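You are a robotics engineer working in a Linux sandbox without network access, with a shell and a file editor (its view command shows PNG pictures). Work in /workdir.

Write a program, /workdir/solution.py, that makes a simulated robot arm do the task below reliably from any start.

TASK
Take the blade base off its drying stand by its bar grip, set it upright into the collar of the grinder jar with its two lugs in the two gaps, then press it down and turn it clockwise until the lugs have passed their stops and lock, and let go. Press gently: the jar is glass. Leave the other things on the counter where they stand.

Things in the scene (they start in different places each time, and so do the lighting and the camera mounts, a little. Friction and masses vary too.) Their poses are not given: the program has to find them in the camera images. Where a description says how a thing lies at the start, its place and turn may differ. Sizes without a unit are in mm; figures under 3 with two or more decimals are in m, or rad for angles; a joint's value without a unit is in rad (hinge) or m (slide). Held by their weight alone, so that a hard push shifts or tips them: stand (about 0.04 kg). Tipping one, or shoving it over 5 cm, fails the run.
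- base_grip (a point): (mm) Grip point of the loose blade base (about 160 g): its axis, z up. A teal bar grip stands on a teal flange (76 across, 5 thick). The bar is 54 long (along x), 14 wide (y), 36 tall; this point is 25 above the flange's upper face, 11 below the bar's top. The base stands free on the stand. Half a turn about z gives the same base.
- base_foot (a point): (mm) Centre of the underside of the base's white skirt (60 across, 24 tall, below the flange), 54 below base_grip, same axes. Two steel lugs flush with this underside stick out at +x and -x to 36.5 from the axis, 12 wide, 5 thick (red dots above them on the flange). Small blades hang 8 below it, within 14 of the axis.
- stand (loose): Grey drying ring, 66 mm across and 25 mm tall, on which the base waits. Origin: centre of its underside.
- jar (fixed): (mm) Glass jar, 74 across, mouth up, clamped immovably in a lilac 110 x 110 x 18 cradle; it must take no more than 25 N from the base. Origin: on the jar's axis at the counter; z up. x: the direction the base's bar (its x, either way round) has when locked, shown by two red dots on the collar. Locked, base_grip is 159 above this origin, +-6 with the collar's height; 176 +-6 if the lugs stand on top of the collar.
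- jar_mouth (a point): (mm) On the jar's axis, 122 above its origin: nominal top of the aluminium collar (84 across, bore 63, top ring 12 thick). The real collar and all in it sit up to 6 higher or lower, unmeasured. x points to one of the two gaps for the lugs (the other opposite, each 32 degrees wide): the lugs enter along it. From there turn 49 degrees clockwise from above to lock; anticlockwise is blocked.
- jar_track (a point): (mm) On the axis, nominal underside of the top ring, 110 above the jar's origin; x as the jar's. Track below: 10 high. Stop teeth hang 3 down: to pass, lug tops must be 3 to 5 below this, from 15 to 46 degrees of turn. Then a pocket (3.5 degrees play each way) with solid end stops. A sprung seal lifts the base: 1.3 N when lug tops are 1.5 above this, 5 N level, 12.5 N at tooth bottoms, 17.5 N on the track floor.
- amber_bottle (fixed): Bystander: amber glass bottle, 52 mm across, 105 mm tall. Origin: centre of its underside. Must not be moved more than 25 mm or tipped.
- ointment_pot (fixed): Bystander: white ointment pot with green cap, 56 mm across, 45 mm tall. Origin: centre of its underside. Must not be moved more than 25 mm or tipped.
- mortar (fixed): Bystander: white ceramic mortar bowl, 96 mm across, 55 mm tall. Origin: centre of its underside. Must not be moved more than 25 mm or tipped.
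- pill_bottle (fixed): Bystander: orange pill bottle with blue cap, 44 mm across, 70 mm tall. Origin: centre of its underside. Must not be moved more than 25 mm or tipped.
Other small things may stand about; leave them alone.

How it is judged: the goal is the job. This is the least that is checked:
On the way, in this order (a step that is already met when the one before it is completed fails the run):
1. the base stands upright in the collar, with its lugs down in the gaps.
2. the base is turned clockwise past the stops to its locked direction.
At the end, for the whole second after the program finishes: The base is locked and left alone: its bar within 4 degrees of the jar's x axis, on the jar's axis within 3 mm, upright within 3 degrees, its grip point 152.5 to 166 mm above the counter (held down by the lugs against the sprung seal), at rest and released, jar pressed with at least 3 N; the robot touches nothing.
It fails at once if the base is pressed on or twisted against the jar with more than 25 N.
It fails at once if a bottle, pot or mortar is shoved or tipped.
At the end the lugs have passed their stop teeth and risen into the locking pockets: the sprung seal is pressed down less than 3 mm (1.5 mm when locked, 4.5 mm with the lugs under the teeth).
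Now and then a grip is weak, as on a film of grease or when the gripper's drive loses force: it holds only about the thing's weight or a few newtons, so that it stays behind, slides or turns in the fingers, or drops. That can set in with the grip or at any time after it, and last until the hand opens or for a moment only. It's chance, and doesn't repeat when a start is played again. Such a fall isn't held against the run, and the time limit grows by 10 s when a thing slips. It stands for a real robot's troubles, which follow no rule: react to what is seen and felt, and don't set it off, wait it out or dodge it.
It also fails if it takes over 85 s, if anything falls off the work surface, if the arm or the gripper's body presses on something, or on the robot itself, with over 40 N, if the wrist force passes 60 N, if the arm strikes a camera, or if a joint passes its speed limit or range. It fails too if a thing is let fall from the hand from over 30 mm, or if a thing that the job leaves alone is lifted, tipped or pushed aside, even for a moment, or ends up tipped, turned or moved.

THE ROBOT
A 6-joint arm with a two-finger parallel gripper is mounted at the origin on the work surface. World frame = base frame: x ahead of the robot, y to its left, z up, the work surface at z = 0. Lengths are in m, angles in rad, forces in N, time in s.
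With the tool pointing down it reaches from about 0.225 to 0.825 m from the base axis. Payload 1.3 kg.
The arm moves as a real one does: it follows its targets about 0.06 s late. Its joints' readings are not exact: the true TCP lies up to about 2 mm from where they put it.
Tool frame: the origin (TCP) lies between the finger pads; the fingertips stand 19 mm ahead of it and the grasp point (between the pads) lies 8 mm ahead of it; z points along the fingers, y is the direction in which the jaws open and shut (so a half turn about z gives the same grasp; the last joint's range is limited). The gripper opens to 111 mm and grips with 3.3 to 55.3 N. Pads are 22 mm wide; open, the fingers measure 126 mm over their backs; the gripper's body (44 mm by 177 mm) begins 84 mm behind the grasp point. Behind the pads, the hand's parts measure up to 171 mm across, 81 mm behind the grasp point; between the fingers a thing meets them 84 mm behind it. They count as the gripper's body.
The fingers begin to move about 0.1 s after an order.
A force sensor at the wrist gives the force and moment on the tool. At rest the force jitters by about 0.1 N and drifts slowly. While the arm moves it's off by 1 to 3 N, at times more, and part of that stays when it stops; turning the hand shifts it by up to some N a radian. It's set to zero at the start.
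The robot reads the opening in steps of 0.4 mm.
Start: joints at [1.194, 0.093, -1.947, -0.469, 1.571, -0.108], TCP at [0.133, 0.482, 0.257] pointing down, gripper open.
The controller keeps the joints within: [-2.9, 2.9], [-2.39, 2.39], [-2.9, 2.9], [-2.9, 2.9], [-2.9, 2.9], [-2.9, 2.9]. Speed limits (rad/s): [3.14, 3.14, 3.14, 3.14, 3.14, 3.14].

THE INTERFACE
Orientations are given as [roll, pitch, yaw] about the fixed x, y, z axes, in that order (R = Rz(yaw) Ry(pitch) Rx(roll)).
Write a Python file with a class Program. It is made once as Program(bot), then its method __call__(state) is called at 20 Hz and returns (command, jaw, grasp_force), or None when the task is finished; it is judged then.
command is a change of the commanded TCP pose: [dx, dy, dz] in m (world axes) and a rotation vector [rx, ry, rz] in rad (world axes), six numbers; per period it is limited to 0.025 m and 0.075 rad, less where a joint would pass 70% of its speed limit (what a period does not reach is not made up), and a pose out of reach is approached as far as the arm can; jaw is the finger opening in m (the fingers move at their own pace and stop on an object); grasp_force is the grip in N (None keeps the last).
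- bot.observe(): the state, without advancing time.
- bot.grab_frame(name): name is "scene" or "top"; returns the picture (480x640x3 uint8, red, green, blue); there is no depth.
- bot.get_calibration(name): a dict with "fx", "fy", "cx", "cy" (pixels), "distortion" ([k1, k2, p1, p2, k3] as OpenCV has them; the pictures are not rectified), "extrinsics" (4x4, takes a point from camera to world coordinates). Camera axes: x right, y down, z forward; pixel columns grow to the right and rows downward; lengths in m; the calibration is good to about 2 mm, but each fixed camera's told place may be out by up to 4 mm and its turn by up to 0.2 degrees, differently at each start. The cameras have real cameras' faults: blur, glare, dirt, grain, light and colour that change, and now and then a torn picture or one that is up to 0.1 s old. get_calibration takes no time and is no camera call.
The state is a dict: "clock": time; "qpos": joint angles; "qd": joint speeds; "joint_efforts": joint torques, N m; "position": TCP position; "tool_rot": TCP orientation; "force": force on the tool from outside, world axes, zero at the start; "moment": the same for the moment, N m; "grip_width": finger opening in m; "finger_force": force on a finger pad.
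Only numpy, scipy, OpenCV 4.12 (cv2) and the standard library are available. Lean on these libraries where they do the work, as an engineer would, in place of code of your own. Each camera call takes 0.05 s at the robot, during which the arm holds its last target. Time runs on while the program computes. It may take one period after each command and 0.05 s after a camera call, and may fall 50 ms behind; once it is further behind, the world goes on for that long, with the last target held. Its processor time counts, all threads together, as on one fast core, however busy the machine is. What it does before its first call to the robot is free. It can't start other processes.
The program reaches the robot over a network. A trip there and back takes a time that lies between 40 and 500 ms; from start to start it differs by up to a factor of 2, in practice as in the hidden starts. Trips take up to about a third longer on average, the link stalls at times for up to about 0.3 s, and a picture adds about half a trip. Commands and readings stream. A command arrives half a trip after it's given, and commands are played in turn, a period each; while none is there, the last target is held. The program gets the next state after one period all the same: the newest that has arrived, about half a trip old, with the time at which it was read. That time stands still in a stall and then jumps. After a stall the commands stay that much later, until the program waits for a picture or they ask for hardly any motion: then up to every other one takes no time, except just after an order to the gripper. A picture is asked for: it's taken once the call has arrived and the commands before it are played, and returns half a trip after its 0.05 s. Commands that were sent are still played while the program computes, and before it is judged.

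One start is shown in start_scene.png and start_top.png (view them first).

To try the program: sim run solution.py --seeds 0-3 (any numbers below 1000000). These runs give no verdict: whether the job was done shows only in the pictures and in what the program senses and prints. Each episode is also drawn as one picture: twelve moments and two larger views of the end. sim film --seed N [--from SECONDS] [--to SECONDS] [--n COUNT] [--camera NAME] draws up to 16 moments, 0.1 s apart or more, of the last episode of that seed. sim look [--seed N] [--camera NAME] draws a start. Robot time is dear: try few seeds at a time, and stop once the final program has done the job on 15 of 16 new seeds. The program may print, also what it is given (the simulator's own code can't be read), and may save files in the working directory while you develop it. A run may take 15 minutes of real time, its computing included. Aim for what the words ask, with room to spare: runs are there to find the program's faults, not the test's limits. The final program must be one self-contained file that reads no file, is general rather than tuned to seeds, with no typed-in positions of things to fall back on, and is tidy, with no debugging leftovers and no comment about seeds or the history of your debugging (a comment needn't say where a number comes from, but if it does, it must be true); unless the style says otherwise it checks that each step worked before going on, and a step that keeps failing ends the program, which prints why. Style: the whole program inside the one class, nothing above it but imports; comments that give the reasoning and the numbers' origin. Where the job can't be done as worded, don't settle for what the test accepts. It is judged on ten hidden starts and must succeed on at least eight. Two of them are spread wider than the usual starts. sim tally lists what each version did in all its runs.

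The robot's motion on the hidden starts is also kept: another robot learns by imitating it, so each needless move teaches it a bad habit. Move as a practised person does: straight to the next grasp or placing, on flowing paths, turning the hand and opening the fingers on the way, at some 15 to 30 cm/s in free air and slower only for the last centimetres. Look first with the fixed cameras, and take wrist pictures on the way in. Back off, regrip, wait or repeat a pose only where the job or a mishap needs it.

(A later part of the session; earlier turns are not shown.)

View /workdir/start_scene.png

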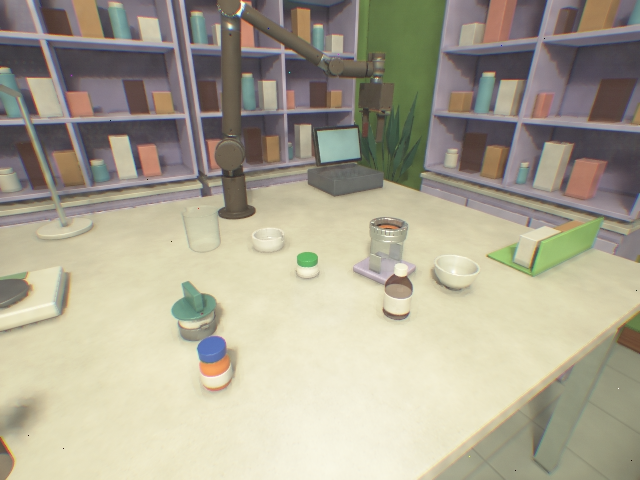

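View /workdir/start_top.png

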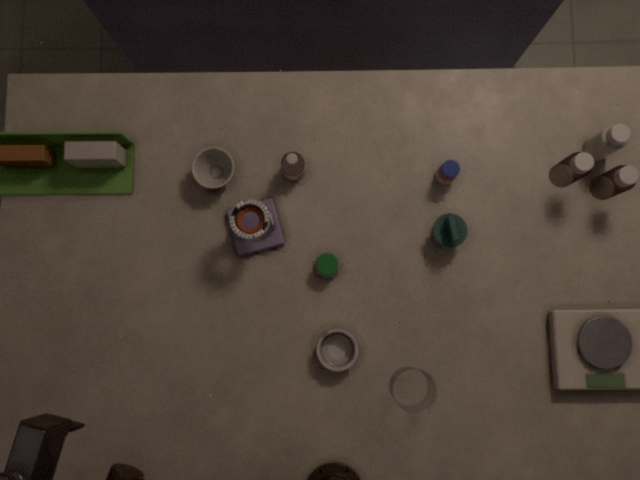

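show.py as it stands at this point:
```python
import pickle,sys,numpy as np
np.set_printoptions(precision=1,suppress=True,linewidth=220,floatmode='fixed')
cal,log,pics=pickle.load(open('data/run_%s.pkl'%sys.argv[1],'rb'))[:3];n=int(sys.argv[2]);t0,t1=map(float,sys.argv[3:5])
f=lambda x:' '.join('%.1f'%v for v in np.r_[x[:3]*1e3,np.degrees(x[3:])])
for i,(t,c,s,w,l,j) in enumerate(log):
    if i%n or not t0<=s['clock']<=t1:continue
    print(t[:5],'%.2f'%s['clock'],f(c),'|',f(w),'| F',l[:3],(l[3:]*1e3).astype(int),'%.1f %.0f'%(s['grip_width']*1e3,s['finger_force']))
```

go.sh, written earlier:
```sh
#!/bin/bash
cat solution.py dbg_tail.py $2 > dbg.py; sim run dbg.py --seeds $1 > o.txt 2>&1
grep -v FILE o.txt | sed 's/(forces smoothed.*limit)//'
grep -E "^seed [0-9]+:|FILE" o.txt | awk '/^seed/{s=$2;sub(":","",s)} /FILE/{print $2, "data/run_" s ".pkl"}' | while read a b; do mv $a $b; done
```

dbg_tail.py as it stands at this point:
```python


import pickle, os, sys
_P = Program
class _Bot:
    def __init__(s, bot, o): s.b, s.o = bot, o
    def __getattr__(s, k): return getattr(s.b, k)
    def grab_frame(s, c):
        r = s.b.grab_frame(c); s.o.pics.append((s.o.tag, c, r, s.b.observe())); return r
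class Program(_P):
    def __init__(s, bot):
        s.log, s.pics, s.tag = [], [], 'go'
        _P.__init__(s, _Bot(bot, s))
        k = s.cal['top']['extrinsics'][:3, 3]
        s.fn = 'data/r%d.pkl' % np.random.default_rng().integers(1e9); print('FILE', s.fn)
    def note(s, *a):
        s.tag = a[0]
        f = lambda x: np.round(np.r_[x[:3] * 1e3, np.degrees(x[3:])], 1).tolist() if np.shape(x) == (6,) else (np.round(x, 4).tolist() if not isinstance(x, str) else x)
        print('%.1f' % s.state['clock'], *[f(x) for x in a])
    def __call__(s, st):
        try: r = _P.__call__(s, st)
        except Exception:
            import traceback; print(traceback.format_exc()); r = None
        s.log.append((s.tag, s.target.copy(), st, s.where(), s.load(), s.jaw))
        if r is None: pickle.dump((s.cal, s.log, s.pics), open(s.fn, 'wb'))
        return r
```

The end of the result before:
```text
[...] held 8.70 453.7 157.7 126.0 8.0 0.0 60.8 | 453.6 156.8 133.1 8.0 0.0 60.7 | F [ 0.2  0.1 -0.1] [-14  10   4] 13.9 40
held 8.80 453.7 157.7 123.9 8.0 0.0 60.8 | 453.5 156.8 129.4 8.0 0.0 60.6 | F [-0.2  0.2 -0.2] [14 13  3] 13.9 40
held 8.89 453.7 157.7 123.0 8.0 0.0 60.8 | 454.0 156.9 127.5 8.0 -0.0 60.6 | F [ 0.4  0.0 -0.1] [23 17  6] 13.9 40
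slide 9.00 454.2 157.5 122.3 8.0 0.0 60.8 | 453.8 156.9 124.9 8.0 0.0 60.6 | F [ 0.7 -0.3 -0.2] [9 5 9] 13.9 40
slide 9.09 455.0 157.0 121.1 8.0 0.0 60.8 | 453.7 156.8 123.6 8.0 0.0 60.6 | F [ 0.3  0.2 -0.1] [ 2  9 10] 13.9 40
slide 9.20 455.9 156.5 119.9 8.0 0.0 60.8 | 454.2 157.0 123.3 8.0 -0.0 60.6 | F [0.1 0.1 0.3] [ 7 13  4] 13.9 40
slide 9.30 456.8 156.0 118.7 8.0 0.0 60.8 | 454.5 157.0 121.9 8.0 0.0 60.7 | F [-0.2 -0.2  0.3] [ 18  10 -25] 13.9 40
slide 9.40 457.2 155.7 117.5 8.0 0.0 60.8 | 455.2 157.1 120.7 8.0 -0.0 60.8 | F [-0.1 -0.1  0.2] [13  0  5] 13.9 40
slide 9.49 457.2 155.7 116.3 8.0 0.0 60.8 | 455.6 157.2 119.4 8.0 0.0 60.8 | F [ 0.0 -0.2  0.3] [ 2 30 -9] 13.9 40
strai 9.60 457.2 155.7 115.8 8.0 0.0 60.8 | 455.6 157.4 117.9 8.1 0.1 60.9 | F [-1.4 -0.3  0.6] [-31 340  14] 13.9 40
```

```bash
cd /workdir; sed -i 's/np.round(x, 4).tolist() if not/np.round(np.float64(x), 4).tolist() if not/' dbg_tail.py; ./go.sh 3; python3 show.py 3 2 8.9 30
```

```text
seed 3: ran (22.77 s, 0.06 s of it while the program computed)
  peaks : {'wrist_N': 17.59, 'joint_speed': 0.29}
  printed:
    0.4 jar [456.0, 153.8, 0.0, 0.0, 0.0, 11.8] [456.1, 154.9, 0.0, 0.0, 0.0, 11.7] [455.6, 153.8, -1.0, 0.0, 0.0, 0.0] 0.121 0.3817 0.8824 1.0 -1.1787
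    0.4 base [568.5, -211.5, 25.0, 0.0, 0.0, 20.1] [570.0, -208.4, 25.0, 0.0, 0.0, 18.7] 0.2353 0.7953 0.9508
    8.0 held [451.8, 154.7, 157.2, 7.9, 0.0, 60.7] -1.5664 -2.8074 0.002 0.9211
    9.0 slide
    9.6 straighten 0.004 0.0
    10.2 press
    13.2 turn
    15.5 probe
    18.0 rise
    20.3 leave
seed 3 drawn, picture: /workdir/pics/film_21_3.png
1 run
slide 8.98 454.0 157.3 122.2 8.0 0.0 60.8 | 453.4 157.6 124.8 8.0 -0.0 60.8 | F [ 1.0 -0.3 -0.2] [  9 -12  -2] 13.9 40
slide 9.08 454.9 156.8 121.0 8.0 0.0 60.8 | 453.3 157.6 123.4 8.0 0.0 60.8 | F [ 0.3  0.4 -0.3] [  1 -14   0] 13.9 40
slide 9.18 455.8 156.3 119.8 8.0 0.0 60.8 | 453.7 157.7 123.2 8.0 -0.0 60.8 | F [0.3 0.0 0.2] [ 12 -11  10] 13.9 40
slide 9.28 456.6 155.8 118.6 8.0 0.0 60.8 | 454.0 157.7 121.8 8.0 0.0 60.8 | F [-0.2 -0.0  0.0] [-13   4  -7] 13.9 40
slide 9.38 457.1 155.6 117.4 8.0 0.0 60.8 | 454.7 157.8 120.7 8.0 -0.0 60.9 | F [-0.4  0.1  0.1] [-12 -21 -10] 13.9 40
slide 9.47 457.1 155.6 116.2 8.0 0.0 60.8 | 455.2 157.9 119.3 8.1 0.0 60.9 | F [-0.2 -0.2  0.1] [13 -7 -5] 13.9 40
slide 9.57 457.1 155.6 115.1 8.0 0.0 60.8 | 455.6 157.2 117.9 8.1 0.0 60.9 | F [-0.9 -0.5  0.7] [-24 271  24] 13.9 40
strai 9.68 457.0 155.7 114.3 7.4 0.0 60.8 | 455.5 157.3 116.6 8.1 0.1 60.9 | F [-2.1 -0.6  1.1] [-92 504  31] 13.9 40
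strai 9.77 456.6 156.1 112.0 5.6 0.0 60.8 | 455.4 157.6 115.7 8.1 0.1 61.0 | F [-2.4 -0.5  1.3] [-147  583   63] 13.9 40
strai 9.88 456.3 156.4 109.6 3.7 0.0 60.8 | 455.4 157.4 114.7 7.9 -0.1 61.2 | F [-4.1 -0.5  1.9] [-66 982  84] 13.9 40
strai 9.98 455.9 156.8 107.1 1.8 0.0 60.8 | 455.2 157.5 111.4 6.8 -0.3 60.9 | F [-3.4 -1.0  0.2] [-37 820  43] 13.9 40
strai 10.08 455.6 157.1 105.2 0.3 0.0 60.8 | 455.3 157.5 108.5 5.0 -0.3 60.8 | F [-4.0 -0.1  2.8] [ -89 1023   55] 13.9 40
strai 10.18 455.6 157.2 104.8 0.0 0.0 60.8 | 455.5 157.5 106.3 3.0 -0.3 60.8 | F [-5.9 -1.1  5.9] [-192 1334   39] 13.9 40
press 10.28 454.6 156.9 103.8 0.0 0.0 60.8 | 455.8 157.4 104.8 1.1 -0.2 60.9 | F [-6.0 -1.9  7.4] [-228 1341   10] 13.9 40
press 10.38 453.6 156.7 102.8 0.0 0.0 60.8 | 455.9 157.4 104.4 0.4 -0.2 60.9 | F [-6.4 -0.9  7.4] [-253 1408    5] 13.9 40
press 10.47 452.6 156.6 101.8 0.0 0.0 60.8 | 456.0 157.4 104.2 0.2 -0.3 60.9 | F [-5.8 -0.9  7.6] [-204 1316   -7] 13.9 40
press 10.57 451.9 156.5 100.8 0.0 0.0 60.8 | 456.0 157.4 104.1 0.1 -0.4 60.9 | F [-4.2 -0.4  7.8] [-132 1071    8] 13.9 40
press 10.68 451.4 156.4 99.8 0.0 0.0 60.8 | 456.1 157.4 103.9 -0.0 -0.6 60.8 | F [-2.9 -0.3  7.9] [-119  882   -7] 13.9 40
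press 10.78 451.0 156.4 98.8 0.0 0.0 60.8 | 456.1 157.3 103.7 -0.1 -0.7 60.8 | F [-2.2 -0.1  8.0] [-86 779  -8] 13.9 40
press 10.88 450.7 156.4 97.8 0.0 0.0 60.8 | 456.1 157.3 103.6 -0.2 -0.7 60.8 | F [-1.8 -0.1  8.6] [-70 719 -10] 13.9 40
press 10.97 450.4 156.4 96.8 0.0 0.0 60.8 | 456.1 157.3 103.5 -0.3 -0.8 60.8 | F [-1.7 -0.1  9.0] [-76 737   1] 13.9 40
press 11.08 450.2 156.4 95.9 0.0 0.0 60.8 | 456.1 157.3 103.4 -0.4 -0.9 60.8 | F [-1.7  0.0  9.1] [-88 754  -9] 13.9 40
press 11.18 450.0 156.4 95.4 0.0 0.0 60.8 | 456.1 157.3 103.3 -0.5 -1.0 60.8 | F [-1.7  0.1  9.6] [-83 799  -8] 13.9 40
press 11.28 449.6 156.3 94.7 0.0 0.0 60.8 | 456.2 157.3 102.9 -0.5 -1.0 60.8 | F [-2.3 -0.4 10.5] [-111  927    1] 13.9 40
press 11.38 449.2 156.3 94.0 0.0 0.0 60.8 | 456.2 157.3 102.6 -0.6 -1.0 60.8 | F [-2.6 -0.3 11.4] [-122 1000  -14] 13.9 40
press 11.47 448.8 156.2 93.4 0.0 0.0 60.8 | 456.2 157.3 102.3 -0.6 -1.1 60.8 | F [-3.0 -0.3 11.9] [-136 1060    2] 13.9 40
press 11.57 448.3 156.2 92.9 0.0 0.0 60.8 | 456.2 157.4 102.0 -0.7 -1.1 60.8 | F [-3.0 -0.3 12.9] [-164 1073    4] 13.9 40
press 11.67 447.8 156.1 92.5 0.0 0.0 60.8 | 456.2 157.4 101.8 -0.7 -1.2 60.8 | F [-2.8 -0.4 13.2] [-146 1069    3] 13.9 40
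press 11.78 447.4 156.1 92.2 0.0 0.0 60.8 | 456.2 157.3 101.6 -0.8 -1.2 60.8 | F [-2.8 -0.4 13.6] [-141 1012   -6] 13.9 40
press 11.88 447.0 156.0 91.9 0.0 0.0 60.8 | 456.2 157.3 101.6 -0.8 -1.3 60.8 | F [-2.1 -0.2 14.0] [-131  934    1] 13.9 40
press 11.97 446.7 156.0 91.6 0.0 0.0 60.8 | 456.2 157.3 101.5 -0.9 -1.3 60.8 | F [-1.9 -0.1 14.0] [-92 872  -3] 13.9 40
press 12.08 446.5 156.0 91.3 0.0 0.0 60.8 | 456.2 157.3 101.5 -0.9 -1.4 60.8 | F [-1.6 -0.2 14.3] [-83 810  21] 13.9 40
press 12.18 446.2 155.9 91.1 0.0 0.0 60.8 | 456.2 157.3 101.4 -1.0 -1.4 60.8 | F [-1.4 -0.2 14.5] [-82 759  -2] 13.9 40
press 12.28 446.1 155.9 90.9 0.0 0.0 60.8 | 456.2 157.3 101.4 -1.1 -1.4 60.8 | F [-1.1 -0.1 14.6] [-69 700  -8] 13.9 40
press 12.37 445.9 155.9 90.7 0.0 0.0 60.8 | 456.2 157.3 101.4 -1.1 -1.4 60.8 | F [-0.9 -0.2 14.6] [-66 662  -3] 13.9 40
press 12.48 445.8 155.9 90.5 0.0 0.0 60.8 | 456.2 157.3 101.3 -1.1 -1.4 60.8 | F [-0.7 -0.1 14.7] [-76 627   6] 13.9 40
press 12.58 445.7 155.9 90.4 0.0 0.0 60.8 | 456.2 157.3 101.3 -1.2 -1.5 60.8 | F [-0.7 -0.0 14.7] [-52 602   7] 13.9 40
press 12.68 445.6 155.9 90.2 0.0 0.0 60.8 | 456.2 157.3 101.3 -1.2 -1.5 60.8 | F [-0.6 -0.0 14.8] [-40 572   0] 13.9 40
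press 12.78 445.5 155.9 90.1 0.0 0.0 60.8 | 456.2 157.3 101.3 -1.2 -1.5 60.8 | F [-0.6 -0.1 14.9] [-44 577 -11] 13.9 40
press 12.88 445.4 155.8 89.9 0.0 0.0 60.8 | 456.2 157.3 101.3 -1.2 -1.5 60.8 | F [-0.5  0.0 14.9] [-57 571   0] 13.9 40
press 12.97 445.3 155.9 89.8 0.0 0.0 60.8 | 456.2 157.3 101.3 -1.2 -1.5 60.8 | F [-0.4  0.1 15.0] [-44 560   2] 13.9 40
press 13.08 445.3 155.9 89.6 0.0 0.0 60.8 | 456.2 157.3 101.2 -1.3 -1.5 60.8 | F [-0.5 -0.0 15.1] [-37 552  -6] 13.9 40
press 13.18 445.2 155.9 89.5 0.0 0.0 60.8 | 456.2 157.3 101.2 -1.3 -1.5 60.8 | F [-0.4  0.0 15.1] [-46 538   7] 13.9 40
turn 13.28 445.2 155.9 89.5 0.0 0.0 60.5 | 456.2 157.3 101.0 -1.3 -1.5 60.8 | F [-0.7 -0.4 15.6] [-35 595   8] 13.9 40
turn 13.38 445.2 155.9 89.5 0.0 0.0 59.1 | 456.2 157.3 100.9 -1.3 -1.5 60.8 | F [-0.6 -0.1 16.1] [-43 620   0] 13.9 40
turn 13.47 445.2 155.9 89.5 0.0 0.0 56.2 | 456.2 157.3 100.9 -1.3 -1.5 60.7 | F [-0.6 -0.1 16.0] [-59 641  23] 13.9 40
turn 13.57 445.2 155.9 89.5 0.0 0.0 52.7 | 456.3 157.1 100.9 -1.3 -1.5 60.0 | F [-0.8 -0.1 15.1] [-49 621  31] 13.9 40
turn 13.68 445.2 155.9 89.5 0.0 0.0 49.1 | 456.4 156.6 100.9 -1.3 -1.5 57.9 | F [-0.5 -0.4 16.1] [-44 576  39] 13.9 40
turn 13.77 445.2 155.9 89.5 0.0 0.0 45.5 | 456.4 156.3 100.8 -1.3 -1.5 55.0 | F [-1.7 -1.2 17.3] [-72 705  67] 13.9 40
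turn 13.88 445.2 155.9 89.5 0.0 0.0 42.0 | 456.3 156.1 100.8 -1.2 -1.5 50.9 | F [-1.7 -1.4 16.9] [-128  815   84] 13.9 40
turn 13.98 445.2 155.9 89.5 0.0 0.0 38.4 | 456.3 156.1 100.8 -1.1 -1.6 47.4 | F [-2.3 -0.3 17.2] [-143  881  112] 13.9 40
turn 14.08 445.2 155.9 89.5 0.0 0.0 34.8 | 456.3 156.2 100.8 -1.0 -1.7 43.8 | F [-2.9 -0.3 17.5] [-154  894   97] 13.9 40
turn 14.18 445.2 155.9 89.5 0.0 0.0 31.2 | 456.3 156.2 100.8 -0.9 -1.7 40.2 | F [-1.8 -0.4 17.2] [-139  919  110] 13.9 40
turn 14.28 445.2 155.9 89.5 0.0 0.0 27.6 | 456.3 156.2 100.8 -0.8 -1.8 36.6 | F [-1.5 -0.3 17.3] [-144  965  127] 13.9 40
turn 14.38 445.2 155.9 89.5 0.0 0.0 24.0 | 456.3 156.2 100.8 -0.7 -1.8 33.1 | F [-2.0 -0.5 18.2] [-148  994  111] 13.9 40
turn 14.47 445.2 155.9 89.5 0.0 0.0 20.5 | 456.3 156.2 100.8 -0.6 -1.9 30.1 | F [-2.1 -0.3 18.2] [-144 1038  126] 13.9 40
turn 14.57 445.2 155.9 89.5 0.0 0.0 16.9 | 456.3 156.2 100.8 -0.4 -1.9 26.2 | F [-2.5 -1.3 18.1] [-165 1070  138] 13.9 40
turn 14.68 445.2 155.9 89.5 0.0 0.0 13.6 | 456.2 156.2 100.8 -0.3 -1.9 22.3 | F [-2.8 -0.9 18.1] [-165 1098  126] 13.9 40
turn 14.78 445.2 155.9 89.5 0.0 0.0 11.5 | 456.2 156.3 100.8 -0.2 -1.9 19.1 | F [-2.6 -0.8 18.4] [-181 1132  138] 13.9 40
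turn 14.88 445.2 155.9 89.5 0.0 0.0 10.8 | 456.2 156.2 100.8 -0.1 -2.0 15.3 | F [-2.7 -1.0 18.6] [-147 1076  117] 13.9 40
turn 14.98 445.2 155.9 89.5 0.0 0.0 10.8 | 456.2 156.2 100.8 0.0 -2.0 12.6 | F [-2.5 -0.8 18.0] [-168 1125  127] 13.9 40
turn 15.07 445.2 155.9 89.5 0.0 0.0 10.8 | 456.2 156.2 100.8 0.1 -2.0 11.4 | F [-2.8 -1.4 18.1] [-188 1132  125] 13.9 40
turn 15.18 445.2 155.9 89.5 0.0 0.0 10.8 | 456.2 156.2 100.8 0.1 -2.0 11.0 | F [-2.5 -1.0 18.2] [-173 1121  119] 13.9 40
turn 15.28 445.2 155.9 89.5 0.0 0.0 10.8 | 456.2 156.2 100.8 0.1 -2.0 11.0 | F [-2.5 -1.2 18.1] [-176 1122  135] 13.9 40
turn 15.37 445.2 155.9 89.5 0.0 0.0 10.8 | 456.2 156.2 100.8 0.1 -2.0 11.0 | F [-2.5 -1.1 18.2] [-192 1126  136] 13.9 40
probe 15.47 445.2 155.9 89.5 0.0 0.0 10.6 | 456.2 156.2 100.8 0.1 -2.0 11.0 | F [-2.5 -1.1 18.2] [-181 1120  151] 13.9 40
probe 15.57 445.2 155.9 89.5 0.0 0.0 10.3 | 456.2 156.2 100.8 0.1 -2.0 11.0 | F [-2.5 -1.1 18.1] [-184 1120  116] 13.9 40
probe 15.68 445.2 155.9 89.5 0.0 0.0 10.0 | 456.2 156.2 100.8 0.1 -2.0 10.9 | F [-2.2 -1.0 18.1] [-178 1135  141] 13.9 40
probe 15.78 445.2 155.9 89.5 0.0 0.0 9.7 | 456.2 156.2 100.8 0.1 -2.0 10.7 | F [-2.2 -1.1 18.0] [-186 1119  141] 13.9 40
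probe 15.88 445.2 155.9 89.5 0.0 0.0 9.4 | 456.2 156.2 100.8 0.1 -2.0 10.4 | F [-2.3 -1.2 18.1] [-184 1111  126] 13.9 40
probe 15.98 445.2 155.9 89.5 0.0 0.0 9.1 | 456.2 156.2 100.8 0.1 -2.0 10.1 | F [-2.1 -1.5 18.3] [-178 1127  136] 13.9 40
probe 16.07 445.2 155.9 89.5 0.0 0.0 8.8 | 456.2 156.2 100.8 0.1 -2.0 9.8 | F [-2.7 -1.1 17.8] [-190 1141  134] 13.9 40
probe 16.18 445.2 155.9 89.5 0.0 0.0 8.5 | 456.2 156.2 100.8 0.1 -2.0 9.5 | F [-2.3 -1.4 18.2] [-179 1126  145] 13.9 40
probe 16.28 445.2 155.9 89.5 0.0 0.0 8.2 | 456.2 156.2 100.8 0.1 -2.0 9.2 | F [-2.4 -1.2 18.5] [-178 1119  149] 13.9 40
probe 16.38 445.2 155.9 89.5 0.0 0.0 7.9 | 456.2 156.2 100.8 0.1 -1.9 8.9 | F [-2.5 -1.3 18.4] [-180 1129  149] 13.9 40
probe 16.48 445.2 155.9 89.5 0.0 0.0 7.6 | 456.2 156.3 100.8 0.2 -2.0 8.7 | F [-2.3 -1.2 18.0] [-163 1095  206] 13.9 40
probe 16.58 445.2 155.9 89.5 0.0 0.0 7.3 | 456.2 156.3 100.8 0.2 -2.0 8.4 | F [-2.2 -0.9 17.9] [-147 1040  220] 13.9 40
probe 16.68 445.2 155.9 89.5 0.0 0.0 7.0 | 456.2 156.4 100.8 0.2 -2.0 8.1 | F [-1.9 -1.0 17.6] [-133  951  243] 13.9 40
probe 16.78 445.2 155.9 89.5 0.0 0.0 6.7 | 456.3 156.6 100.8 0.3 -2.0 7.8 | F [-1.3 -0.8 17.0] [-112  872  237] 13.9 40
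probe 16.88 445.2 155.9 89.5 0.0 0.0 6.4 | 456.3 156.7 100.8 0.3 -2.0 7.5 | F [-1.1 -0.4 16.4] [-90 814 239] 13.9 40
probe 16.98 445.2 155.9 89.5 0.0 0.0 6.1 | 456.2 156.9 100.9 0.4 -2.0 7.2 | F [-1.0 -0.5 16.7] [-71 753 254] 13.9 40
probe 17.08 445.2 155.9 89.5 0.0 0.0 5.8 | 456.2 157.1 100.9 0.4 -2.0 6.9 | F [-0.6 -0.1 16.7] [-62 695 240] 13.9 40
probe 17.17 445.2 155.9 89.5 0.0 0.0 5.5 | 456.2 157.1 100.9 0.4 -2.0 6.7 | F [-0.3 -0.2 16.2] [-68 676 292] 13.9 40
probe 17.28 445.2 155.9 89.5 0.0 0.0 5.5 | 456.2 157.2 100.9 0.4 -2.0 6.5 | F [-0.1 -0.4 16.1] [-59 656 406] 13.9 40
probe 17.37 445.2 155.9 89.5 0.0 0.0 5.5 | 456.2 157.2 100.9 0.4 -2.0 6.4 | F [-0.2 -0.4 16.3] [-58 649 460] 13.9 40
probe 17.48 445.2 155.9 89.5 0.0 0.0 5.5 | 456.2 157.2 100.9 0.4 -2.0 6.3 | F [-0.2 -0.3 16.3] [-67 640 501] 13.9 40
probe 17.58 445.2 155.9 89.5 0.0 0.0 5.5 | 456.2 157.2 100.9 0.4 -2.0 6.3 | F [-0.2 -0.2 16.3] [-67 633 509] 13.9 40
probe 17.68 445.2 155.9 89.5 0.0 0.0 5.5 | 456.2 157.2 100.9 0.4 -2.0 6.3 | F [-0.2 -0.2 16.4] [-65 618 528] 13.9 40
probe 17.78 445.2 155.9 89.5 0.0 0.0 6.6 | 456.2 157.2 100.9 0.4 -2.0 6.3 | F [-0.2 -0.2 16.3] [-61 626 522] 13.9 40
probe 17.88 445.2 155.9 89.5 0.0 0.0 9.7 | 456.2 157.2 100.9 0.4 -2.0 6.3 | F [-0.2 -0.2 16.3] [-65 630 517] 13.9 40
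probe 17.98 445.2 155.9 89.5 0.0 0.0 10.8 | 456.2 157.2 100.9 0.4 -2.0 6.4 | F [-0.3 -0.3 16.5] [-63 660 363] 13.9 40
rise 18.08 445.2 155.9 90.3 0.0 0.0 10.8 | 456.2 157.3 100.9 0.5 -2.0 7.3 | F [-0.9 -0.6 16.8] [-62 727 -56] 13.9 40
rise 18.18 445.2 155.9 91.1 0.0 0.0 10.8 | 456.1 158.0 100.9 0.6 -2.0 9.3 | F [-0.2 -1.3 16.9] [-73 749 -66] 13.9 40
rise 18.28 445.2 155.9 91.9 0.0 0.0 10.8 | 456.0 158.1 100.9 0.6 -2.0 9.7 | F [-0.8 -0.8 17.2] [-81 783 -79] 13.9 40
rise 18.38 445.2 155.9 92.7 0.0 0.0 10.8 | 456.0 158.1 100.9 0.6 -1.9 9.7 | F [-0.2 -0.6 17.3] [-46 622 -78] 13.9 40
rise 18.48 445.2 155.9 93.5 0.0 0.0 10.8 | 456.0 158.1 100.9 0.6 -1.9 9.8 | F [ 0.7 -0.5 17.1] [-18 449 -66] 13.9 40
rise 18.58 445.2 155.9 94.3 0.0 0.0 10.8 | 456.0 158.1 100.9 0.6 -1.9 9.8 | F [ 0.7 -0.6 17.0] [-26 449 -65] 13.9 40
rise 18.67 445.2 155.9 95.1 0.0 0.0 10.8 | 455.9 158.1 101.0 0.6 -1.9 9.8 | F [ 1.2 -0.1 15.8] [ 34 232 -30] 13.9 40
rise 18.77 445.2 155.9 95.9 0.0 0.0 10.8 | 455.8 158.1 101.4 0.6 -2.0 9.8 | F [ 1.7  0.0 14.8] [ 70 112 -45] 13.9 40
rise 18.88 445.2 155.9 96.7 0.0 0.0 10.8 | 455.8 158.1 102.0 0.6 -2.0 9.8 | F [ 2.4  0.3 13.3] [104 -65 -27] 13.9 40
rise 18.98 445.2 155.9 97.5 0.0 0.0 10.8 | 455.7 158.1 102.5 0.6 -1.9 9.8 | F [ 3.0  0.4 12.6] [ 151 -238    0] 13.9 40
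rise 19.08 445.2 155.9 98.3 0.0 0.0 10.8 | 455.4 158.0 102.9 0.6 -1.9 9.8 | F [ 3.2  0.3 11.5] [ 157 -304   -2] 13.9 40
rise 19.18 445.2 155.9 99.1 0.0 0.0 10.8 | 454.1 157.7 102.7 0.6 -1.6 9.8 | F [ 2.6 -0.3 11.5] [ 138 -279  -18] 13.9 40
rise 19.28 445.2 155.9 99.9 0.0 0.0 10.8 | 453.2 157.5 102.8 0.6 -1.3 9.9 | F [ 3.2  0.4 11.2] [ 177 -403    1] 13.9 40
rise 19.38 445.2 155.9 100.7 0.0 0.0 10.8 | 453.1 157.4 103.3 0.6 -1.3 9.9 | F [4.3 0.4 9.7] [ 234 -615   -8] 13.9 40
rise 19.48 445.2 155.9 101.5 0.0 0.0 10.8 | 453.0 157.3 103.6 0.7 -1.2 9.7 | F [5.0 0.8 8.5] [ 240 -771  -28] 13.9 40
rise 19.57 445.2 155.9 102.3 0.0 0.0 10.8 | 452.9 157.1 104.0 0.8 -1.2 9.6 | F [5.5 1.5 7.5] [ 392 -918  -44] 13.9 40
rise 19.68 445.2 155.9 103.1 0.0 0.0 10.8 | 452.9 157.1 104.4 0.8 -1.1 9.6 | F [7.8 2.1 4.6] [  491 -1371   -32] 13.9 40
rise 19.77 445.2 155.9 103.9 0.0 0.0 10.8 | 452.8 157.1 104.4 0.8 -1.1 9.6 | F [9.8 2.4 1.9] [  595 -1773   -24] 13.9 40
rise 19.88 445.2 155.9 104.3 0.0 0.0 10.8 | 452.8 157.0 104.5 0.9 -1.0 9.6 | F [11.8  3.4 -0.8] [  699 -2138   -24] 13.9 40
rise 19.97 445.2 155.9 104.3 0.0 0.0 10.8 | 452.8 157.0 104.6 0.9 -1.0 9.6 | F [13.4  4.0 -3.3] [  845 -2484   -18] 13.9 40
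rise 20.07 445.2 155.9 104.3 0.0 0.0 10.8 | 452.7 157.0 104.6 0.9 -0.9 9.6 | F [15.3  4.7 -5.9] [  945 -2812   -32] 13.9 40
rise 20.18 445.2 155.9 104.3 0.0 0.0 10.8 | 452.7 157.0 104.6 0.9 -0.9 9.6 | F [15.2  4.6 -5.8] [  934 -2791   -30] 13.9 40
leave 20.27 445.2 155.9 104.3 0.0 0.0 10.8 | 452.7 157.0 104.6 0.9 -0.9 9.6 | F [15.1  4.7 -5.7] [  922 -2811   -25] 13.9 40
leave 20.38 445.2 155.9 104.3 0.0 0.0 10.8 | 452.7 157.0 104.6 0.9 -0.9 9.6 | F [15.1  4.7 -5.9] [  938 -2802    -1] 13.9 40
leave 20.47 445.2 155.9 104.3 0.0 0.0 10.8 | 452.7 157.0 104.6 0.9 -0.9 9.6 | F [15.1  4.7 -5.8] [  943 -2808   -36] 13.9 40
leave 20.57 445.2 155.9 104.3 0.0 0.0 10.8 | 447.1 154.4 102.0 0.5 0.0 9.7 | F [-2.3 -1.8  2.2] [ 32 274  -8] 17.4 0
leave 20.67 445.2 155.9 106.4 0.0 0.0 10.8 | 447.2 155.0 102.9 0.3 -0.1 10.0 | F [-0.1 -0.9  2.6] [ 50 105   0] 29.7 0
leave 20.77 445.2 155.9 116.0 0.0 0.0 10.8 | 446.5 154.3 103.2 -0.1 0.0 10.3 | F [-0.4 -0.7  1.2] [ 66 119  -2] 42.5 0
leave 20.88 445.2 155.9 130.6 0.0 0.0 10.8 | 445.2 155.3 104.4 0.0 0.1 10.5 | F [0.6 0.1 1.7] [ 77 103   2] 44.8 0
leave 20.98 445.2 155.9 145.6 0.0 0.0 10.8 | 441.5 155.0 107.9 0.0 0.5 10.6 | F [-0.2 -0.1  0.4] [ 49 154 -12] 45.2 0
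leave 21.08 445.2 155.9 158.5 0.0 0.0 10.8 | 441.8 155.4 121.0 0.0 0.4 10.6 | F [-0.7 -0.3  1.8] [ 73 129  -5] 45.2 0
leave 21.17 445.2 155.9 163.9 0.0 0.0 10.8 | 442.4 155.6 134.1 0.0 0.3 10.6 | F [ 1.4 -0.1  2.0] [ 71 105  -5] 45.2 0
leave 21.28 445.2 155.9 164.3 0.0 0.0 10.8 | 442.7 155.7 151.3 0.0 0.2 10.6 | F [-0.3  0.6  2.2] [ 65 125   0] 45.2 0
```

```bash
cd /workdir; cat > ident.py <<'E'
import pickle,numpy as np,cv2
from scipy.optimize import least_squares
from scipy.spatial.transform import Rotation as Ro
np.set_printoptions(precision=4,suppress=True,linewidth=200)
cal,log,pics=pickle.load(open('data/run_3.pkl','rb'))
Q=np.array([l[2]['qpos'] for l in log]);P=np.array([l[2]['position'] for l in log]);R=Ro.from_euler('xyz',[l[2]['tool_rot'] for l in log])
print(Q[::40]);
def fk(q,p):
    q=np.atleast_2d(q);e=lambda a,x:Ro.from_euler(a,x)
    R1=e('z',q[:,0]);R2=R1*e('y',-q[:,1]);R3=R2*e('y',-q[:,2]);R4=R3*e('y',-q[:,3])
    return [0,0,p[0]]+R2.apply([p[1],p[7],p[2]])+R3.apply([p[3],0,p[4]])+R4.apply([p[5],0,p[6]]),R4
R4=fk(Q,np.zeros(8))[1];print((R4.inv()*R).as_euler('xyz')[::40])
E
python3 ident.py
```

```text
[[ 1.1937  0.1039 -1.9538 -0.4596  1.5732 -0.1076]
 [ 0.0702 -0.0946 -2.3162 -0.642   1.5723 -0.6742]
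 [-0.4457  0.6045 -1.8563 -0.8897  1.5705 -0.7801]
 [-0.2943  0.2668 -1.8847 -0.5429  1.587  -0.8514]
 [ 0.1751  0.1899 -2.0406 -0.5504  1.6588 -0.8902]
 [ 0.2169  0.2246 -2.1752 -0.8357  1.5779 -0.8451]
 [ 0.2177  0.227  -2.2019 -0.8907  1.5762 -0.8431]
 [ 0.2181  0.2277 -2.2045 -0.8956  1.5713 -0.1717]
 [ 0.2181  0.2278 -2.2044 -0.8957  1.5719  0.0761]
 [ 0.2179  0.2274 -2.2039 -0.8946  1.5792  0.0472]
 [ 0.2173  0.2092 -2.1968 -0.8363  1.5758  0.0422]]
[[ 0.1263 -0.8524  2.9777]
 [ 0.0621 -0.0752  2.4652]
 [ 0.8313 -0.6415  2.0701]
 [ 0.8889 -0.5878  2.0129]
 [ 0.7563 -0.4418  2.1133]
 [ 0.2699 -0.2236  2.2673]
 [ 0.1869 -0.1572  2.2843]
 [ 0.0414 -0.2314  2.9651]
 [-0.0171 -0.2344 -3.0633]
 [-0.003  -0.2365 -3.0931]
 [-0.0088 -0.3165 -3.0972]]
```

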